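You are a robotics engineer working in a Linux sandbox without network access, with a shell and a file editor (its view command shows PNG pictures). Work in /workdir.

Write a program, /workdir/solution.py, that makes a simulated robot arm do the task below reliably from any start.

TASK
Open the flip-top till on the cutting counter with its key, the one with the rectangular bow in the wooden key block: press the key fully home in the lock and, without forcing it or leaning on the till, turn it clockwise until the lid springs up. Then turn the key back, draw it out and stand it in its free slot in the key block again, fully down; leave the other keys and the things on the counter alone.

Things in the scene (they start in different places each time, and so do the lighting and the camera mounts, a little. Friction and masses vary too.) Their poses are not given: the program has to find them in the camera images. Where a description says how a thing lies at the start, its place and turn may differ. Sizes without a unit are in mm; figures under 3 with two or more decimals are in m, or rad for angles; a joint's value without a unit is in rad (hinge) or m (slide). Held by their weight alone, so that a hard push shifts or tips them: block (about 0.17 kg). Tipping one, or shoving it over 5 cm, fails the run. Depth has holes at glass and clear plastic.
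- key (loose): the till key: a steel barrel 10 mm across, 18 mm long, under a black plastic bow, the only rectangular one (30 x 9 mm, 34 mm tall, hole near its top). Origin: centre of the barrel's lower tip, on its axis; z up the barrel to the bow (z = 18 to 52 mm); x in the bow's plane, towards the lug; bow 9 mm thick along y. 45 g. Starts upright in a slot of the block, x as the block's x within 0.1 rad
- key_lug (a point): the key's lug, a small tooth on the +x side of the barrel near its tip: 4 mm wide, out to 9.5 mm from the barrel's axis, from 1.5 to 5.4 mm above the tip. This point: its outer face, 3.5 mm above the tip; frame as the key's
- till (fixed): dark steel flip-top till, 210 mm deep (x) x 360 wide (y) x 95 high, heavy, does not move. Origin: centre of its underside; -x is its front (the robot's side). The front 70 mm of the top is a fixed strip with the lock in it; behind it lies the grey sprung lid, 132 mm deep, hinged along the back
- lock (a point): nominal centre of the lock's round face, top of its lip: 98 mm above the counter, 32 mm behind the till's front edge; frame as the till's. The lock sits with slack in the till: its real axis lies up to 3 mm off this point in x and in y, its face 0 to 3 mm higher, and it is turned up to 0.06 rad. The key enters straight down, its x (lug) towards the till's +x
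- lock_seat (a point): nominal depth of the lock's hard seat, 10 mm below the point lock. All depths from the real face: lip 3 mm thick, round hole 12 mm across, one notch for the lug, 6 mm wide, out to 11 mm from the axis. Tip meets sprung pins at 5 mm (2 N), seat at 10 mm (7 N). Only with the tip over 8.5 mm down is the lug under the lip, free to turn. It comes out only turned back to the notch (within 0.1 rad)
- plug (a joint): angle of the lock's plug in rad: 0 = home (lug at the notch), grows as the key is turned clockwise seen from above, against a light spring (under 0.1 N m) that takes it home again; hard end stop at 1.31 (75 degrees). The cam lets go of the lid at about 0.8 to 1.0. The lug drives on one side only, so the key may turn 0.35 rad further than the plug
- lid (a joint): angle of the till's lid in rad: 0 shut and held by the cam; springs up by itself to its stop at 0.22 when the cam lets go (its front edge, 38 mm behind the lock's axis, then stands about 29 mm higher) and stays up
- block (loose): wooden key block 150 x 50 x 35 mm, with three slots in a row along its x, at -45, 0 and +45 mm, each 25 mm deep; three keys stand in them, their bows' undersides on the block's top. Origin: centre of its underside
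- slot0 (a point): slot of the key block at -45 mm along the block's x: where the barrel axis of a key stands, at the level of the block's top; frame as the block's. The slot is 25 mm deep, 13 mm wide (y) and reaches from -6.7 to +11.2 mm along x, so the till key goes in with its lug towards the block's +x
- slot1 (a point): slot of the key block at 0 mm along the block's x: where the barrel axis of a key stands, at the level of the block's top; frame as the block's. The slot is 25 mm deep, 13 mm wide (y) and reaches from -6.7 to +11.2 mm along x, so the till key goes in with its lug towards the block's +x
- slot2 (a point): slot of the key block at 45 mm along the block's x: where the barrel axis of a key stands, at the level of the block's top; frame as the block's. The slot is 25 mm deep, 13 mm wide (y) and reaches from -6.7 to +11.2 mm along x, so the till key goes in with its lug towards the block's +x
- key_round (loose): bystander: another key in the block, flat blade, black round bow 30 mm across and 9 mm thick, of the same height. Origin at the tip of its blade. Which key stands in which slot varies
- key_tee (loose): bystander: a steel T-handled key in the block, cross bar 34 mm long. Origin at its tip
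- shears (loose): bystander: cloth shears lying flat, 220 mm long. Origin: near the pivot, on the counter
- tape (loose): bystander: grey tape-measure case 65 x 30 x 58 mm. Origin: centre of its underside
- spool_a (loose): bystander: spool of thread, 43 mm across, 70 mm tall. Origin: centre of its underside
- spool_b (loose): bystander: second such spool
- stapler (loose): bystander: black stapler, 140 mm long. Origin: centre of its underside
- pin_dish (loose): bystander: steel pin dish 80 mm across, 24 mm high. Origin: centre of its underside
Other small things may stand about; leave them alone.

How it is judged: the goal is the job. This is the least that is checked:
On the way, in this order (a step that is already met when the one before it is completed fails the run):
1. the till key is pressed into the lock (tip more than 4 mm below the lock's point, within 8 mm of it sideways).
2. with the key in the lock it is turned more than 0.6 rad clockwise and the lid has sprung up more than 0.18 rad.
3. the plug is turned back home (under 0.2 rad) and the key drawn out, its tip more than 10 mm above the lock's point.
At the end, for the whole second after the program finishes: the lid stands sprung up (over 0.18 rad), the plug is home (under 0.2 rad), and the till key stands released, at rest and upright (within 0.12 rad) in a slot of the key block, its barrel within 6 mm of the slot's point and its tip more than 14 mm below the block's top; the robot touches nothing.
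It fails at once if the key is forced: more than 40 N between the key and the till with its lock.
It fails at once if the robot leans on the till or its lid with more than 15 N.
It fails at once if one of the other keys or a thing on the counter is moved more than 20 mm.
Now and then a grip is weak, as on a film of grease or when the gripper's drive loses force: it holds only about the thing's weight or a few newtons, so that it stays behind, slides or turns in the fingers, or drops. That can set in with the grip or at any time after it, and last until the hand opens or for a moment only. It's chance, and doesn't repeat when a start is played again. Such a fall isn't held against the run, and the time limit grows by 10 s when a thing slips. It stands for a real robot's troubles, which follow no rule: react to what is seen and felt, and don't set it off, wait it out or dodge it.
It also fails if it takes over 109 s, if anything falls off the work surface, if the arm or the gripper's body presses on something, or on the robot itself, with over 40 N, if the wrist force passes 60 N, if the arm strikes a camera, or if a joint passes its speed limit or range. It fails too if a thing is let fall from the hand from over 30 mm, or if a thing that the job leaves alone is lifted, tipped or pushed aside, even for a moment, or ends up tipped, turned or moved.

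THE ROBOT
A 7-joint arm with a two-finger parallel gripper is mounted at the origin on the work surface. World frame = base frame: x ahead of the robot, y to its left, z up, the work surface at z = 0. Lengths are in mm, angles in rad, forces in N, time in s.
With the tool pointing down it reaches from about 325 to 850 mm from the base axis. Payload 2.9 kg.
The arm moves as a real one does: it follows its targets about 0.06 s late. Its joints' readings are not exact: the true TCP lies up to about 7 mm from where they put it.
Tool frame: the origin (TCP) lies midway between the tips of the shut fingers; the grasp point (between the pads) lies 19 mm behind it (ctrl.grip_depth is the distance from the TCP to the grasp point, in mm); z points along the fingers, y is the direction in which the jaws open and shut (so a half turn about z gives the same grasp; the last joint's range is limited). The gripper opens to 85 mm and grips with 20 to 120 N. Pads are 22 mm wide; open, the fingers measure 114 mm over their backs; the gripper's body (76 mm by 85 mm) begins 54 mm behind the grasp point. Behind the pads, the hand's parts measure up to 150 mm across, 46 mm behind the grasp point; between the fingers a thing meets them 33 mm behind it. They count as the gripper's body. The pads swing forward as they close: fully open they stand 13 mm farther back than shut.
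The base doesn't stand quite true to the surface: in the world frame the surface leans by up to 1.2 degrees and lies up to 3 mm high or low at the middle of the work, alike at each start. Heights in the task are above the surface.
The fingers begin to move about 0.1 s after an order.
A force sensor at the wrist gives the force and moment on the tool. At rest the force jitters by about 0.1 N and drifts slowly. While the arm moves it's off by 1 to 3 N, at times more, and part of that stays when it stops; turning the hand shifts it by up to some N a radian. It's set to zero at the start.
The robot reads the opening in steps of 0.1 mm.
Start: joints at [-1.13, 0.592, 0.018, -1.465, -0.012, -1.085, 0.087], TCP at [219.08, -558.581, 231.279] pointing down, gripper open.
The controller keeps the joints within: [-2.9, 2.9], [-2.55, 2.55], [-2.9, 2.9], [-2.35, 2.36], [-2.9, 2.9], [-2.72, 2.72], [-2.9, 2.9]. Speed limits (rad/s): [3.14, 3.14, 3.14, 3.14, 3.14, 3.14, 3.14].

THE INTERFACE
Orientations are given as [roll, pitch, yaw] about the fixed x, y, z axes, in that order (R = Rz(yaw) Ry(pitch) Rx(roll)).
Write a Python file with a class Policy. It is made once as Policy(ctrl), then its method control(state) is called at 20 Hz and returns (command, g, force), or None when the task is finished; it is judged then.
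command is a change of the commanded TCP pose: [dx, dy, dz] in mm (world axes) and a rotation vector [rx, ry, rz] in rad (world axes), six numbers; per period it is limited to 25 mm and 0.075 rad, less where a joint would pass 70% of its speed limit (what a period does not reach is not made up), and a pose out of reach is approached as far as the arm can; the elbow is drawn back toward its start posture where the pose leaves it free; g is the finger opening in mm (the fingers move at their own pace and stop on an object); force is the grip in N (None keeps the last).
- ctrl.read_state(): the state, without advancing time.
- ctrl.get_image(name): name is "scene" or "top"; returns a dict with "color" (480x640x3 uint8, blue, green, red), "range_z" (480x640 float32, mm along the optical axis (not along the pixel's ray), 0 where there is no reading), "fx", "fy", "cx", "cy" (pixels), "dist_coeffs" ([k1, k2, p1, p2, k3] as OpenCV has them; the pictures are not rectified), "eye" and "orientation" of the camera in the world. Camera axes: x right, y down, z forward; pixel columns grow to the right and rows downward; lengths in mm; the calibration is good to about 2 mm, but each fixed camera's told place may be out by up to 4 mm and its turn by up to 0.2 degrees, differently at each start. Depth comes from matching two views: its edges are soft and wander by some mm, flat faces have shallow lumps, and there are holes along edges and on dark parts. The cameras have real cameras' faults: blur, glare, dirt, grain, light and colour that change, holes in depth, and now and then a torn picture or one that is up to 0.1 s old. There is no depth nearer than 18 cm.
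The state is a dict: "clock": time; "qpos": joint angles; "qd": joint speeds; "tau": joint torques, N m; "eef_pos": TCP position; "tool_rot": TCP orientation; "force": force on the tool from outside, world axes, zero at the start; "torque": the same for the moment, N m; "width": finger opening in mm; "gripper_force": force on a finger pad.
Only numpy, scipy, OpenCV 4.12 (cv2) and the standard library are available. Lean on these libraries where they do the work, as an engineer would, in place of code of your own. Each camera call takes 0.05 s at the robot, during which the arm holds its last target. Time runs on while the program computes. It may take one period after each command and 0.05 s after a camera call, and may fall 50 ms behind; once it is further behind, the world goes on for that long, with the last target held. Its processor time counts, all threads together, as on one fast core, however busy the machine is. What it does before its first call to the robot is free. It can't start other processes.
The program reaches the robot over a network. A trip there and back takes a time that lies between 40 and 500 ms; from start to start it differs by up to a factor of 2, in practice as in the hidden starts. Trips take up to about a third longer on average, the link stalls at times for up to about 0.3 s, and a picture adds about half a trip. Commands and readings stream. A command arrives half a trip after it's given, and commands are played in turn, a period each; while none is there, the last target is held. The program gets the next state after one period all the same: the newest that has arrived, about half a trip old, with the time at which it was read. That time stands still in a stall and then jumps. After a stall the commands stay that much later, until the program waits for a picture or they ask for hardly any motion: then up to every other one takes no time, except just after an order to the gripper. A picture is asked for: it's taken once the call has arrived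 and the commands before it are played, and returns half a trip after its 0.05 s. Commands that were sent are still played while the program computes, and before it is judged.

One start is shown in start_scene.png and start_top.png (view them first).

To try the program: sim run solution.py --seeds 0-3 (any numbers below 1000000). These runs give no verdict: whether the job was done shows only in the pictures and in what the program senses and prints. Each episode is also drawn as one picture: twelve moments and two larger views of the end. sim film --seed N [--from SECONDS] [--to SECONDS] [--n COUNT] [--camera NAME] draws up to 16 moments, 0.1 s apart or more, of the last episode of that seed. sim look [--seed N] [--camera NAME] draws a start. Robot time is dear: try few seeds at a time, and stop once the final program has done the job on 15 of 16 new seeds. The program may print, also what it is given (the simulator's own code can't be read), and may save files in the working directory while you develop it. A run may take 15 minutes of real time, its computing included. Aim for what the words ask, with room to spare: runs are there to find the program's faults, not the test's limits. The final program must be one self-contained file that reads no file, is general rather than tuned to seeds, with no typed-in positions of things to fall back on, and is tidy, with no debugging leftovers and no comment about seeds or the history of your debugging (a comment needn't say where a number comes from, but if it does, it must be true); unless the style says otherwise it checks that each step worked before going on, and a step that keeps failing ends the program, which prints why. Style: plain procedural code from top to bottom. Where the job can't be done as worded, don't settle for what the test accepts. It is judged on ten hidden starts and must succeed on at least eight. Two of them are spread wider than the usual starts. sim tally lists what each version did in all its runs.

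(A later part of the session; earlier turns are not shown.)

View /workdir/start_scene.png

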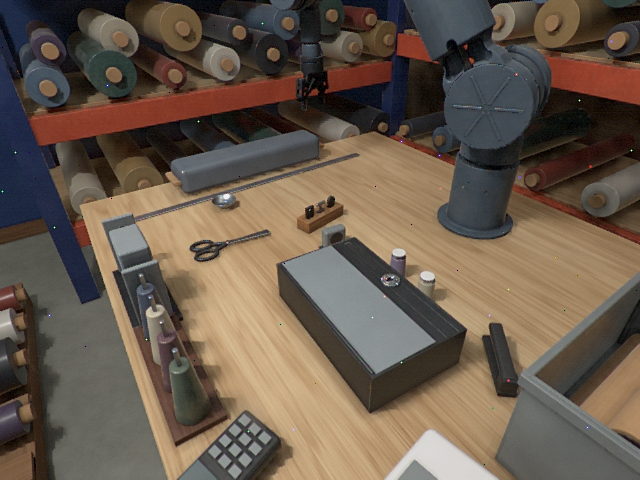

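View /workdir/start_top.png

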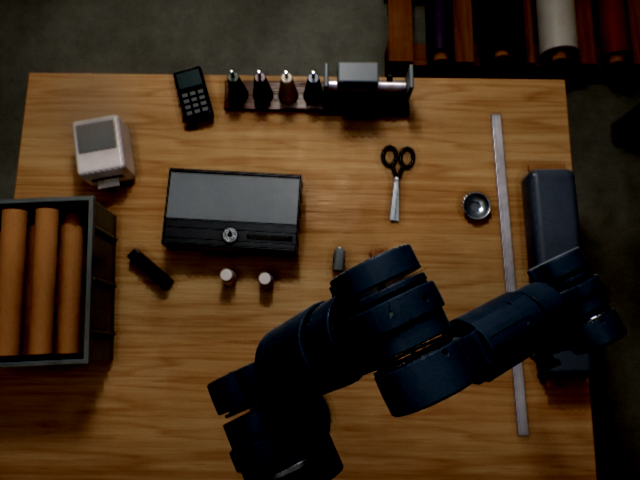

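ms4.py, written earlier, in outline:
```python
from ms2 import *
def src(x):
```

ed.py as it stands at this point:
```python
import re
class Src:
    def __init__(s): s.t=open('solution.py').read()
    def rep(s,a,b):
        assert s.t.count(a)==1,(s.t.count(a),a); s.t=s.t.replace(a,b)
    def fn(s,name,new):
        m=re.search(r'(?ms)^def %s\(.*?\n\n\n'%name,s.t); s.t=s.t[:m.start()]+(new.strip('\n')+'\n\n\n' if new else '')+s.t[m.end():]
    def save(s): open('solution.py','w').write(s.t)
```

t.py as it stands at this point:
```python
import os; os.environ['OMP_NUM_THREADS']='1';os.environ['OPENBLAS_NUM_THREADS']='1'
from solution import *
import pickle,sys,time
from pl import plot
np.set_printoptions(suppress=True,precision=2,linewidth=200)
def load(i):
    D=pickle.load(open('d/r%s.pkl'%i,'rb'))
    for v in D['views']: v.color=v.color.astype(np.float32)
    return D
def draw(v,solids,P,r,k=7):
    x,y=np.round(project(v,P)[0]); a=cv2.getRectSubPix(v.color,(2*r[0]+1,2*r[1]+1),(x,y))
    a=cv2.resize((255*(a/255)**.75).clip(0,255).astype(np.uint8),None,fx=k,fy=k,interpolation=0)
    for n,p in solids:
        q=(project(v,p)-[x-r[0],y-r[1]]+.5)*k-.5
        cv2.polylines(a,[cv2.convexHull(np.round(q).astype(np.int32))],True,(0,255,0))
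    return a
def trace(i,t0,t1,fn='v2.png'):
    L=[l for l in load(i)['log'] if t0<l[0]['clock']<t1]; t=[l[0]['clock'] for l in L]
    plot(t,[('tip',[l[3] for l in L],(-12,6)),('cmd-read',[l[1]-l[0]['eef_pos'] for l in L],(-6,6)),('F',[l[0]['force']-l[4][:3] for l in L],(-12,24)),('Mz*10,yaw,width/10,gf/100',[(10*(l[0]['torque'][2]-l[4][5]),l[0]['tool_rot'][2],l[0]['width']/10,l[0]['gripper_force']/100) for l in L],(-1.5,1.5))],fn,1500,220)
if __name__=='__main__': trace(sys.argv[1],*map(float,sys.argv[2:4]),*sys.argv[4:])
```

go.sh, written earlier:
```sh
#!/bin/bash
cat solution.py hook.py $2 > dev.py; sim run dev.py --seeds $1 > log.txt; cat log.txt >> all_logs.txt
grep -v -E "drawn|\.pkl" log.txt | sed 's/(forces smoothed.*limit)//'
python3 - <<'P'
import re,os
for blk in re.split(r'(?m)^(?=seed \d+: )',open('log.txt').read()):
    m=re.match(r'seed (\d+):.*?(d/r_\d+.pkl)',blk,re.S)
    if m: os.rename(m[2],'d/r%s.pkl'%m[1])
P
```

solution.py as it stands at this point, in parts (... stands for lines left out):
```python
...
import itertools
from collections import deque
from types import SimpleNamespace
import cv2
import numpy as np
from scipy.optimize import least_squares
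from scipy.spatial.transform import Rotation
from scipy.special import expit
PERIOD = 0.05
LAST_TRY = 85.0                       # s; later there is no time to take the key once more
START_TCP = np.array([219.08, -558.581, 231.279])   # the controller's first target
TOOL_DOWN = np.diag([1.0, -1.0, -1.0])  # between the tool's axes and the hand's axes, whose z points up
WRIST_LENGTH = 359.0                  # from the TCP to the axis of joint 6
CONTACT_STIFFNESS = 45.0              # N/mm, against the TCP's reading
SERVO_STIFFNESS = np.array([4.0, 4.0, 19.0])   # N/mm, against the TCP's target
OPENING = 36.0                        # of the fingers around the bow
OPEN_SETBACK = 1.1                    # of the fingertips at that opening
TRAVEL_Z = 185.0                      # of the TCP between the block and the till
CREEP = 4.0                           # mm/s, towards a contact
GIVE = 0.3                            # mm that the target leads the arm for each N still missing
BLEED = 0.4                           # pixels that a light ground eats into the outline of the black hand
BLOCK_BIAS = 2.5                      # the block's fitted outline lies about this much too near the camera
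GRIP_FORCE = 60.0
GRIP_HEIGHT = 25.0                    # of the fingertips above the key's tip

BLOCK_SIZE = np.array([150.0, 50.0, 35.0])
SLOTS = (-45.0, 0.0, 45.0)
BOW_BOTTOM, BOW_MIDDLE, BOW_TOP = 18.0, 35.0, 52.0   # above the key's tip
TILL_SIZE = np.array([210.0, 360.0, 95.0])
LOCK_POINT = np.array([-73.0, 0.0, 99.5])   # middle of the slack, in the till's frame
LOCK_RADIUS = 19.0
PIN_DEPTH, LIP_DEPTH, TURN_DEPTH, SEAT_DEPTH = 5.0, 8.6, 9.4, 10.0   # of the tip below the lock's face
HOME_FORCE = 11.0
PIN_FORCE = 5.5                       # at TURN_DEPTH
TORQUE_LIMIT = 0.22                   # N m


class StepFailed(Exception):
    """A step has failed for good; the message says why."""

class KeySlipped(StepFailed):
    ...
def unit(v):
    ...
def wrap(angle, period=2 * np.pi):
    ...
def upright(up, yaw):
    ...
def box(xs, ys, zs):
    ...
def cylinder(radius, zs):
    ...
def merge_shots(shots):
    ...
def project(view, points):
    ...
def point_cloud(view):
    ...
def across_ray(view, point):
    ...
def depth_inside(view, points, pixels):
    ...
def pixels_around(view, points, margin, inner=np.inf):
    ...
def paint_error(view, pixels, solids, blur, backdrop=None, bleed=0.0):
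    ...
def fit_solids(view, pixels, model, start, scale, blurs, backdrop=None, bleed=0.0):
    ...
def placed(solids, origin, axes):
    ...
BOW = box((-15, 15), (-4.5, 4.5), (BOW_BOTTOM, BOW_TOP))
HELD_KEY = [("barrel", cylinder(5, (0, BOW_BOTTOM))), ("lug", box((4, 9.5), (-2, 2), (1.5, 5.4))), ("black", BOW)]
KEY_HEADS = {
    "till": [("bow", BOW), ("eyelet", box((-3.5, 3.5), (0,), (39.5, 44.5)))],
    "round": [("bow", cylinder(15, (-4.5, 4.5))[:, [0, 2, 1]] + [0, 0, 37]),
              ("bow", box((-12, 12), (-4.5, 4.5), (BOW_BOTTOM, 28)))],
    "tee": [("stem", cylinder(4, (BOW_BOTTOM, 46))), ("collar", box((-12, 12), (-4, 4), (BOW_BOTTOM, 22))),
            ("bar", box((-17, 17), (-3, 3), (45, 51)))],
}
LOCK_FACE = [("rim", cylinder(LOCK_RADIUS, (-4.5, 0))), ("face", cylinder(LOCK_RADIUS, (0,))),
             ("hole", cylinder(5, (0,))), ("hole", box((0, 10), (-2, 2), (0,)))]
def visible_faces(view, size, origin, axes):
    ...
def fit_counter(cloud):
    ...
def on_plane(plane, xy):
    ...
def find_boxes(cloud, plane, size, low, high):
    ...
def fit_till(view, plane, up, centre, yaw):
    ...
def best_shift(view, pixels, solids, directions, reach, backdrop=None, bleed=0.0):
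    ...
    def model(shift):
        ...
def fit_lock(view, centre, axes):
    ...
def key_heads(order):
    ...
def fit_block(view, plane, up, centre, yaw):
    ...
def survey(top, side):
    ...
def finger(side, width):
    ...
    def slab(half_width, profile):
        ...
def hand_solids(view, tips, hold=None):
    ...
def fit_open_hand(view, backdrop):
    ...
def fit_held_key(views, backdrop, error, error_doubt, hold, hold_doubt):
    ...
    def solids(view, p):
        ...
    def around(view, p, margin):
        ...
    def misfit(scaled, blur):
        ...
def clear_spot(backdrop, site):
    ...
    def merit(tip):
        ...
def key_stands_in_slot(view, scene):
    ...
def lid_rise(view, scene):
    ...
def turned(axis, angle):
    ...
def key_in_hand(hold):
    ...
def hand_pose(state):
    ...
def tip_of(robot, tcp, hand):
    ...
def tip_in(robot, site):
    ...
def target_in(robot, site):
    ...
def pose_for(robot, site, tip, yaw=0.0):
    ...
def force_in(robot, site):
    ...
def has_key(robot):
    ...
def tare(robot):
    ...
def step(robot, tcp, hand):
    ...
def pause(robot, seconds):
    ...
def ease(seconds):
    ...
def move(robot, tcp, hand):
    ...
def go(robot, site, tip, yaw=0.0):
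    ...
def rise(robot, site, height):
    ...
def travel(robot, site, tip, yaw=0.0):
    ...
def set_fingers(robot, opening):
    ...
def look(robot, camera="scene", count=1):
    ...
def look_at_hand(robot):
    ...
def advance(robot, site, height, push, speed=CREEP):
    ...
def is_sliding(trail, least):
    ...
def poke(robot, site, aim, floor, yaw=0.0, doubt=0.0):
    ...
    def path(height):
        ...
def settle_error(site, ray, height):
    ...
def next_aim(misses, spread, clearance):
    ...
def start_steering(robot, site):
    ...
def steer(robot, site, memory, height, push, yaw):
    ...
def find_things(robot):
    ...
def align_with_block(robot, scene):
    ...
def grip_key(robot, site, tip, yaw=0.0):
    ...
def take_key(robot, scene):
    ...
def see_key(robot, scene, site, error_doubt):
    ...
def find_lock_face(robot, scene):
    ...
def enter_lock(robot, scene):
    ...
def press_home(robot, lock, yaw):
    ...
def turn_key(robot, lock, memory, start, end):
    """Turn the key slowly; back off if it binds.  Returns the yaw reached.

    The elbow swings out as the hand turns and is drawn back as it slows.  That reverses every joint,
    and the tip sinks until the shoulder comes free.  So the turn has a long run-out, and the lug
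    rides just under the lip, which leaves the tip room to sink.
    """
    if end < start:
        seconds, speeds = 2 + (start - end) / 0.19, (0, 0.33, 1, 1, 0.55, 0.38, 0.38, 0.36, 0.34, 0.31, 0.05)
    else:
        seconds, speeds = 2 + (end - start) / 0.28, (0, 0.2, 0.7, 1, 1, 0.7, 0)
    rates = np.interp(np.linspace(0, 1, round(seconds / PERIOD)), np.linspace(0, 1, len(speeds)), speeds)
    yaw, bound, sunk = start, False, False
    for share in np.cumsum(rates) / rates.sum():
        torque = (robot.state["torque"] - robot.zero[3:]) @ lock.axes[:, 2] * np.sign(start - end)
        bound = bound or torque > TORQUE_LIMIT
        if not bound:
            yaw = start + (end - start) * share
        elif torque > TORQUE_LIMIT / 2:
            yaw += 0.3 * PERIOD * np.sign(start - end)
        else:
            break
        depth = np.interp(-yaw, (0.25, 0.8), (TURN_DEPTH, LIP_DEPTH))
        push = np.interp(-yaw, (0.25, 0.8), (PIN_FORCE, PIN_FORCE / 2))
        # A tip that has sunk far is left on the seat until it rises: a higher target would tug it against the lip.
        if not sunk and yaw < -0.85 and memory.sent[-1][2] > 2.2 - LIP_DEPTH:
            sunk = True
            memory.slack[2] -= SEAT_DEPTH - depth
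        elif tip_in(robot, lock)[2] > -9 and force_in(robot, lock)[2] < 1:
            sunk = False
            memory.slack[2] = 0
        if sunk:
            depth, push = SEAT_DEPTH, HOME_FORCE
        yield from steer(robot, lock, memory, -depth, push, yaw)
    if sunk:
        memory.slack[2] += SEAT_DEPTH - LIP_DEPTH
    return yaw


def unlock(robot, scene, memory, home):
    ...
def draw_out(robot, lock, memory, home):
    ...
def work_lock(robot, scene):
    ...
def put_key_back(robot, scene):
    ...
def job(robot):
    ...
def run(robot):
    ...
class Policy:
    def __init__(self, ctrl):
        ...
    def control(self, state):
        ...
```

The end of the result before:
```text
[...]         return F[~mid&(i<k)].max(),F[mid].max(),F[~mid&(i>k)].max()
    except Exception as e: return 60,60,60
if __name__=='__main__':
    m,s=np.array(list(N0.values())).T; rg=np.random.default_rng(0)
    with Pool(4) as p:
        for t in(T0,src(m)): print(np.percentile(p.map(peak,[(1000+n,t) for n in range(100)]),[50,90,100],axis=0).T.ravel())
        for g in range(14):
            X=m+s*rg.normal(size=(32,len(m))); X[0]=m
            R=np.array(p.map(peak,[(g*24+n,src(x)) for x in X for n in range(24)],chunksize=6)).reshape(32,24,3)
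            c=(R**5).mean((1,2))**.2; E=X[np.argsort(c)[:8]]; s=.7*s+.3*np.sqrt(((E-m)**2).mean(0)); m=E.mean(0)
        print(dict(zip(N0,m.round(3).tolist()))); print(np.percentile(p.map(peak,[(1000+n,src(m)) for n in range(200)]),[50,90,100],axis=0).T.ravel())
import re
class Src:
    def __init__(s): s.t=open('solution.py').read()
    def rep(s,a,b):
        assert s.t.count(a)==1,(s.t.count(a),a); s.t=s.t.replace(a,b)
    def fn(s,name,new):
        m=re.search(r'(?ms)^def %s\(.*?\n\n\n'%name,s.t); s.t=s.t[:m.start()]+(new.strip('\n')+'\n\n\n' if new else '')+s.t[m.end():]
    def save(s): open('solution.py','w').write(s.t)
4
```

```bash
cd /workdir && cp solution.py s_before_mild.py && cat > q.py <<'E'
from ms4 import *
def V(*ps):
    t=T0
    for a,b in ps:
        assert a in t; t=t.replace(a,b)
    return t
mild=("depth, push = SEAT_DEPTH, HOME_FORCE","depth, push = 9.7, 9.0")
real=lambda d:("if not sunk and yaw < -0.85 and","if not sunk and tip_in(robot, lock)[2] < -%s and yaw < -0.85 and"%d)
if __name__=='__main__':
  with Pool(4) as p:
    for n,t in dict(cur=T0,mild=V(mild),mr=V(mild,real(9.5)),mr2=V(mild,real(9.2)),r=V(real(9.5))).items():
        print(n,np.percentile(p.map(peak,[(1000+n,t) for n in range(200)]),[50,90,97,100],axis=0).T.round(1).tolist())
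E
time python3 q.py
```

```text
cur [[21.8, 25.6, 27.2, 32.7], [22.7, 33.3, 43.2, 53.3], [12.1, 14.8, 16.2, 17.2]]
mild [[21.8, 25.6, 27.2, 32.7], [22.4, 29.2, 33.7, 38.9], [11.3, 14.1, 15.4, 17.2]]
mr [[21.8, 25.6, 27.2, 32.7], [23.0, 32.4, 37.9, 53.3], [11.3, 14.3, 15.4, 17.2]]
mr2 [[21.8, 25.6, 27.2, 32.7], [21.8, 28.5, 32.8, 47.9], [11.3, 14.2, 15.4, 17.2]]
r [[21.8, 25.6, 27.2, 32.7], [23.0, 32.6, 37.9, 52.1], [11.9, 14.5, 15.6, 17.2]]

real	1m29.055s
user	5m38.763s
sys	0m0.477s
```

```bash
cd /workdir && python3 - <<'E'
from ed import *
s=Src()
s.rep("depth, push = SEAT_DEPTH, HOME_FORCE","depth, push = REST_DEPTH, HOME_FORCE")
s.rep("""PIN_DEPTH, LIP_DEPTH, TURN_DEPTH, SEAT_DEPTH = 5.0, 8.6, 9.4, 10.0   # of the tip below the lock's face
HOME_FORCE = 11.0
""","""PIN_DEPTH, LIP_DEPTH, TURN_DEPTH, REST_DEPTH, SEAT_DEPTH = 5.0, 8.6, 9.4, 9.7, 10.0   # of the tip below the lock's face
HOME_FORCE = 9.0                      # more than the pins bear, so the tip is on the seat
""")
s.rep("felt > 9:","felt > HOME_FORCE:")
s.save()
E
cat > inj.py <<'E'

import hashlib
INJ=dict(on=None,done=False)
def stack():
    g=PG[0]; out=[]
    while g is not None and hasattr(g,'gi_code'):
        out.append(g.gi_code.co_name); g=g.gi_yieldfrom
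    return out
PG=[]
_run=run
def run(r):
    g=_run(r); PG[:]=[g]; return g
def inject(robot,c):
    t=robot.state['clock']
    if INJ['done']: return c
    if INJ['on'] is None and WHERE in stack(): INJ['on']=t+DELAY
    if INJ['on'] is not None and t>=INJ['on']:
        if 'w' not in INJ: INJ['w']=robot.state['width']+DW; print('INJECT',round(t,1),WHERE,INJ['w']); INJ['n']=0
        if c[1]>5 or t>INJ['on']+DUR: INJ['done']=True; print('INJ off',round(t,1)); return c
        INJ['n']+=1
        if INJ['n']==20: print('INJ force',robot.state['gripper_force'])
        return c[0],INJ['w'],20
    return c
E
mk(){ echo "WHERE,DELAY,DUR,DW='$1',$2,$3,$4" > i1.py; cat inj.py >> i1.py; }
mk turn_key 2 100 -0.05; ./go.sh 44-45 i1.py
```

```text
seed 44: ran (71.68 s, 1.36 s of it while the program computed)
  peaks : {'wrist_N': 20.67, 'joint_speed': 0.3}
  printed:
    3.6 survey ns lock [493.23  11.05 101.98] slot [ 395.93 -331.7    30.29]
    13.6 poke [ 0.01 -0.04 -1.45] 
    13.6 settle_error None [ 0.12  5.25 -1.64]
    14.9 grip_key None 
    17.2 grip_key None 
    20.9 take_key None 
    25.9 fit_held_key ([2.52 2.16 0.1 ], [1.5  9.14 0.  ], 370789.08) 
    25.9 fit_held_key ([ 2.57  2.25 -0.07], [1.65 9.44 0.01], 367781.45) 
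    28.9 poke [-4.63  5.42  2.  ] 
    28.9 settle_error None [ 0.45 -0.59 -1.95]
    31.7 poke [ 0.47 -0.11 -0.43] 
    35.1 poke [-1.11 -0.35 -3.75] 
    37.6 press_home True tip [ -0.98  -0.59 -10.15] F [ 0.4  -0.22  9.15]
    INJECT 39.7 turn_key 7.816
    INJ force 50.601457357406616
    46.2 turn_key -1.25 tip [-0.63 -0.8  -8.64] F [6.07 1.17 4.52]
    46.7 lid_rise 16.03 
    53.2 turn_key 0.00 tip [-0.67 -0.47 -9.37] F [-0.03 -0.61  5.67]
    55.6 draw_out None 
    60.5 fit_held_key ([-0.27  4.42 -1.45], [1.57 8.65 0.  ], 199280.49) 
    60.5 fit_held_key ([-0.36  4.28 -1.1 ], [1.58 8.02 0.  ], 197569.46) 
    67.9 poke [ -0.01   0.   -17.36] 
    INJ off 67.9
    The lid is up and the key stands in its slot.
seed 45: ran (62.93 s, 1.41 s of it while the program computed)
  peaks : {'wrist_N': 21.69, 'joint_speed': 0.33}
  printed:
    3.1 survey ns lock [542.96 153.06 104.24] slot [ 497.64 -234.57   32.39]
    12.8 poke [ 0.15 -0.09  1.23] 
    12.8 settle_error None [-4.8   0.04 -1.27]
    14.3 grip_key None 
    17.6 take_key None 
    21.9 fit_held_key ([-2.91 -2.48 -0.39], [ 1.32  9.77 -0.  ], 987300.74) 
    21.9 fit_held_key ([-2.96 -2.58 -0.24], [ 1.03  9.61 -0.02], 980304.58) 
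    24.6 poke [-5.53  5.14  2.1 ] 
    24.6 settle_error None [-4.82 -4.66 -2.53]
    27.9 poke [ 0.14 -0.04 -3.67] 
    30.5 press_home True tip [  0.31  -0.22 -10.14] F [-0.59 -2.29  9.45]
    INJECT 32.5 turn_key 7.954
    INJ force 48.727317452430725
    39.1 turn_key -1.25 tip [ 1.84 -1.72 -8.64] F [-0.76  0.94  6.05]
    39.6 lid_rise 17.26 
    46.1 turn_key 0.00 tip [ 0.44 -1.88 -9.08] F [0.06 4.24 5.81]
    48.1 draw_out None 
    52.5 fit_held_key ([-4.83 -0.7  -1.36], [ 1.06 10.09 -0.  ], 475563.00) 
    52.5 fit_held_key ([-4.83 -0.68 -1.39], [ 1.06 10.17 -0.01], 475101.77) 
    59.4 poke [ -0.11  -0.32 -18.31] 
    INJ off 59.4
    The lid is up and the key stands in its slot.
2 run
```

```bash
cd /workdir && grep -n "REST_DEPTH\|HOME_FORCE" solution.py; cat > mk.sh <<'E'
#!/bin/bash
echo "WHERE,DELAY,DUR,DW='$2',$3,$4,$5" > i1.py; cat inj.py >> i1.py; ./go.sh $1 i1.py | grep -v fit_held
E
chmod +x mk.sh; ./mk.sh 44-45 turn_key 2 100 0.85; python3 - <<'E'
from t import *
# natural weak grips: what force do they show?
import glob
for f in sorted(glob.glob('d/r[0-9]*.pkl')):
    try: D=pickle.load(open(f,'rb'))
    except Exception: continue
    w=[(round(l[0]['clock'],1),round(l[0]['gripper_force'],1),round(l[0]['width'],1)) for l in D['log'] if l[0]['gripper_force']<30 and 7.5<l[0]['width']<9.6]
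    if len(w)>6: print(f,len(w),w[3::max(len(w)//5,1)])
E
```

```text
39:PIN_DEPTH, LIP_DEPTH, TURN_DEPTH, REST_DEPTH, SEAT_DEPTH = 5.0, 8.6, 9.4, 9.7, 10.0   # of the tip below the lock's face
40:HOME_FORCE = 9.0                      # more than the pins bear, so the tip is on the seat
774:        if depth > SEAT_DEPTH - 0.7 and felt > HOME_FORCE:
817:            depth, push = REST_DEPTH, HOME_FORCE
seed 44: ran (73.2 s, 1.32 s of it while the program computed)
  peaks : {'wrist_N': 20.37, 'joint_speed': 0.29}
  printed:
    3.6 survey ns lock [493.23  11.05 101.98] slot [ 395.93 -331.7    30.29]
    13.6 poke [ 0.01 -0.03 -1.48] 
    13.6 settle_error None [ 0.17  5.31 -1.63]
    14.9 grip_key None 
    17.8 grip_key None 
    21.2 take_key None 
    29.2 poke [-4.63  5.42  2.08] 
    29.2 settle_error None [ 0.47 -0.69 -2.03]
    31.9 poke [ 0.48 -0.11 -0.31] 
    35.3 poke [-0.95 -0.38 -3.78] 
    37.9 press_home True tip [ -0.94  -0.29 -10.17] F [ 0.24 -0.34  9.36]
    INJECT 39.9 turn_key 8.716
    INJ force 11.629123985767365
    46.5 turn_key -1.25 tip [-0.15 -0.74 -9.19] F [ 4.37 -0.21  7.48]
    47.0 lid_rise 15.97 
    53.5 turn_key 0.00 tip [-0.73 -0.23 -9.27] F [-0.02 -1.21  6.62]
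    56.0 draw_out None 
    69.4 poke [  0.02  -0.03 -18.45] 
    INJ off 69.4
    The lid is up and the key stands in its slot.
seed 45: ran (63.43 s, 1.39 s of it while the program computed)
  peaks : {'wrist_N': 22.13, 'joint_speed': 0.33}
  printed:
    3.1 survey ns lock [542.96 153.06 104.24] slot [ 497.64 -234.57   32.39]
    12.8 poke [ 0.18 -0.1   1.28] 
    12.8 settle_error None [-4.86 -0.06 -1.27]
    14.3 grip_key None 
    17.6 take_key None 
    24.6 poke [-5.49  5.13  2.18] 
    24.6 settle_error None [-4.97 -4.83 -2.61]
    27.9 poke [ 0.33 -0.12 -3.73] 
    30.5 press_home True tip [  0.2   -0.27 -10.11] F [-1.06 -3.41  9.79]
    INJECT 32.5 turn_key 8.854
    INJ force 7.583777233958244
    39.0 turn_key -1.25 tip [ 1.38 -1.21 -8.78] F [ 0.89 -2.91  8.08]
    39.5 lid_rise 17.16 
    46.1 turn_key 0.00 tip [ 0.35 -2.03 -9.06] F [0.17 3.65 5.83]
    48.2 draw_out None 
    59.9 poke [  0.4    0.53 -18.01] 
    INJ off 59.9
    The lid is up and the key stands in its slot.
2 run
d/r15.pkl 10 [(15.7, 18.4, 8.7), (15.8, 18.3, 8.7), (15.8, 18.3, 8.7), (63.6, 0.3, 9.2)]
d/r18.pkl 10 [(16.7, 25.6, 8.6), (17.9, 5.0, 9.0), (18.0, 3.0, 9.0), (18.1, 2.9, 9.0)]
d/r44.pkl 550 [(15.8, 2.5, 9.0), (45.6, 12.6, 8.8), (51.6, 13.5, 8.8), (57.1, 12.6, 8.8), (64.5, 12.6, 8.8)]
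d/r45.pkl 512 [(33.0, 7.1, 8.8), (38.0, 8.3, 8.8), (43.7, 7.0, 8.8), (48.8, 6.1, 8.8), (55.2, 6.1, 8.8)]
d/r7.pkl 352 [(13.3, 24.8, 8.6), (17.7, 24.8, 8.6), (21.2, 24.5, 8.6), (25.8, 24.4, 8.6), (29.3, 24.4, 8.6)]
```

```bash
cd /workdir && sed -i "s/INJ\['w'\]=robot.state\['width'\]+DW/INJ['w']=DW/" inj.py && ./mk.sh 44-45 turn_key 2 100 8.97; ./mk.sh 46-47 enter_lock 0.5 100 8.97
```

```text
seed 44: ran (69.12 s, 1.29 s of it while the program computed)
  peaks : {'wrist_N': 20.62, 'joint_speed': 0.3}
  printed:
    3.6 survey ns lock [493.23  11.05 101.98] slot [ 395.93 -331.7    30.29]
    13.5 poke [ 0.01 -0.04 -1.48] 
    13.5 settle_error None [ 0.17  5.31 -1.63]
    14.9 grip_key None 
    18.1 take_key None 
    26.1 poke [-4.62  5.43  2.11] 
    26.1 settle_error None [ 0.26 -0.69 -1.92]
    28.8 poke [ 0.39 -0.1  -0.44] 
    32.2 poke [-1.56 -0.48 -3.7 ] 
    34.8 press_home True tip [ -1.11  -0.62 -10.17] F [0.54 0.21 9.39]
    INJECT 36.8 turn_key 8.97
    INJ force 3.7907375022768974
    43.4 turn_key -1.25 tip [-0.3  -0.52 -8.58] F [ 4.85 -1.16 -2.44]
    43.9 lid_rise 15.95 
    50.4 turn_key 0.00 tip [-1.59 -1.79 -9.33] F [0.69 1.83 1.64]
    52.9 draw_out None 
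    65.2 poke [  0.21  -0.16 -14.61] 
    INJ off 65.2
    The lid is up and the key stands in its slot.
seed 45: ran (63.83 s, 1.38 s of it while the program computed)
  peaks : {'wrist_N': 21.69, 'joint_speed': 0.33}
  printed:
    3.1 survey ns lock [542.96 153.06 104.24] slot [ 497.64 -234.57   32.39]
    12.8 poke [ 0.15 -0.09  1.23] 
    12.8 settle_error None [-4.8   0.04 -1.27]
    14.3 grip_key None 
    17.6 take_key None 
    24.6 poke [-5.53  5.14  2.1 ] 
    24.6 settle_error None [-4.82 -4.66 -2.53]
    27.9 poke [ 0.14 -0.04 -3.67] 
    30.5 press_home True tip [  0.31  -0.22 -10.14] F [-0.59 -2.29  9.45]
    INJECT 32.5 turn_key 8.97
    INJ force 2.739393711090088
    39.1 turn_key -1.25 tip [ 0.65  0.08 -9.35] F [3.12 0.03 6.43]
    39.6 lid_rise 17.26 
    46.1 turn_key 0.00 tip [-0.73 -1.97 -8.97] F [0.99 1.65 1.99]
    48.1 draw_out None 
    60.3 poke [  0.16  -0.03 -19.3 ] 
    INJ off 60.3
    The lid is up and the key stands in its slot.
2 run
seed 46: stopped at 109.01 s: out of time (109.01 s, 2.77 s of it while the program computed)
  peaks : {'wrist_N': 19.82, 'joint_speed': 0.38}
  printed:
    3.1 survey ns lock [519.73  79.94 104.37] slot [ 395.99 -316.47   32.64]
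    13.3 poke [ 0.01 -0.04 -0.76] 
    13.3 settle_error None [-1.73  3.01  0.42]
    14.7 grip_key None 
    17.8 take_key None 
    26.0 poke [-5.08  4.7  -0.08] 
    26.0 settle_error None [ 3.33  0.33 -0.49]
    INJECT 26.5 enter_lock 8.97
    INJ force 1.320954579859972
    28.5 poke [ 0.2   0.44 -0.2 ] 
    Taking a new grip: the grip on the key is weak
    41.4 poke [ -0.18   0.05 -18.51] 
    INJ off 41.4
    43.4 grip_key None 
    46.6 take_key None 
    54.9 poke [-4.8   4.73 -0.11] 
    54.9 settle_error None [ 3.33  0.62 -0.46]
    57.4 poke [ 0.13  0.82 -0.07] 
    60.0 poke [-0.16 -0.97 -0.04] 
    62.7 poke [-0.85 -0.74 -0.04] 
    65.4 poke [ 1.37 -0.1  -0.11] 
    68.0 poke [ 1.55  1.83 -0.29] 
    70.5 poke [-1.   -0.09 -0.04] 
    73.1 poke [-1.45 -1.93 -0.04] 
    75.8 poke [ 0.14  2.16 -0.07] 
    78.5 poke [ 0.56 -0.14 -0.07] 
    81.0 poke [-2.39 -0.75 -0.04] 
    83.6 poke [-1.07  0.87 -0.05] 
    87.2 poke [ 2.44  0.88 -3.65] 
    89.7 press_home True tip [  2.38   1.23 -10.13] F [ 1.1   2.01 10.08]
    98.3 turn_key -1.25 tip [ 2.92  2.34 -8.32] F [ 4.1   4.26 -0.21]
    98.8 lid_rise 17.59 
    105.3 turn_key 0.00 tip [ 2.7   0.83 -9.13] F [2.04 5.88 5.25]
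    107.3 draw_out None 
seed 47: ran (95.87 s, 2.17 s of it while the program computed)
  peaks : {'wrist_N': 19.39, 'joint_speed': 0.31}
  printed:
    3.3 survey ns lock [492.34  68.99 104.08] slot [ 368.36 -390.07   30.95]
    13.1 poke [ 0.02 -0.06 -0.06] 
    13.1 settle_error None [-2.23  1.46 -0.07]
    14.3 grip_key None 
    17.7 take_key None 
    24.8 poke [-7.16  4.05  2.13] 
    24.8 settle_error None [-2.03 -3.79 -1.55]
    INJECT 25.3 enter_lock 8.97
    INJ force 1.3151984475553036
    28.4 poke [-0.24 -0.02 -3.6 ] 
    28.4 press_home False tip [-0.24 -0.02 -3.6 ] F [-0.09  0.01 -0.16]
    30.0 draw_out None 
    Taking a new grip: the grip on the key is weak
    43.9 poke [ -0.07  -0.2  -18.85] 
    INJ off 43.9
    45.9 grip_key None 
    48.9 take_key None 
    56.7 poke [-5.59  4.36  0.35] 
    56.7 settle_error None [-2.29 -5.01 -1.07]
    60.0 poke [-0.42 -0.09 -3.77] 
    62.6 press_home True tip [ -0.1   -0.14 -10.15] F [-2.28 -2.16  9.74]
    71.2 turn_key -1.25 tip [-0.2  -1.32 -8.46] F [-1.64  3.61  0.55]
    71.8 lid_rise 16.90 
    78.3 turn_key 0.00 tip [-0.24 -1.14 -9.1 ] F [0.43 2.56 6.02]
    80.4 draw_out None 
    92.2 poke [ -0.02  -0.32 -17.72] 
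    The lid is up and the key stands in its slot.
2 run
```

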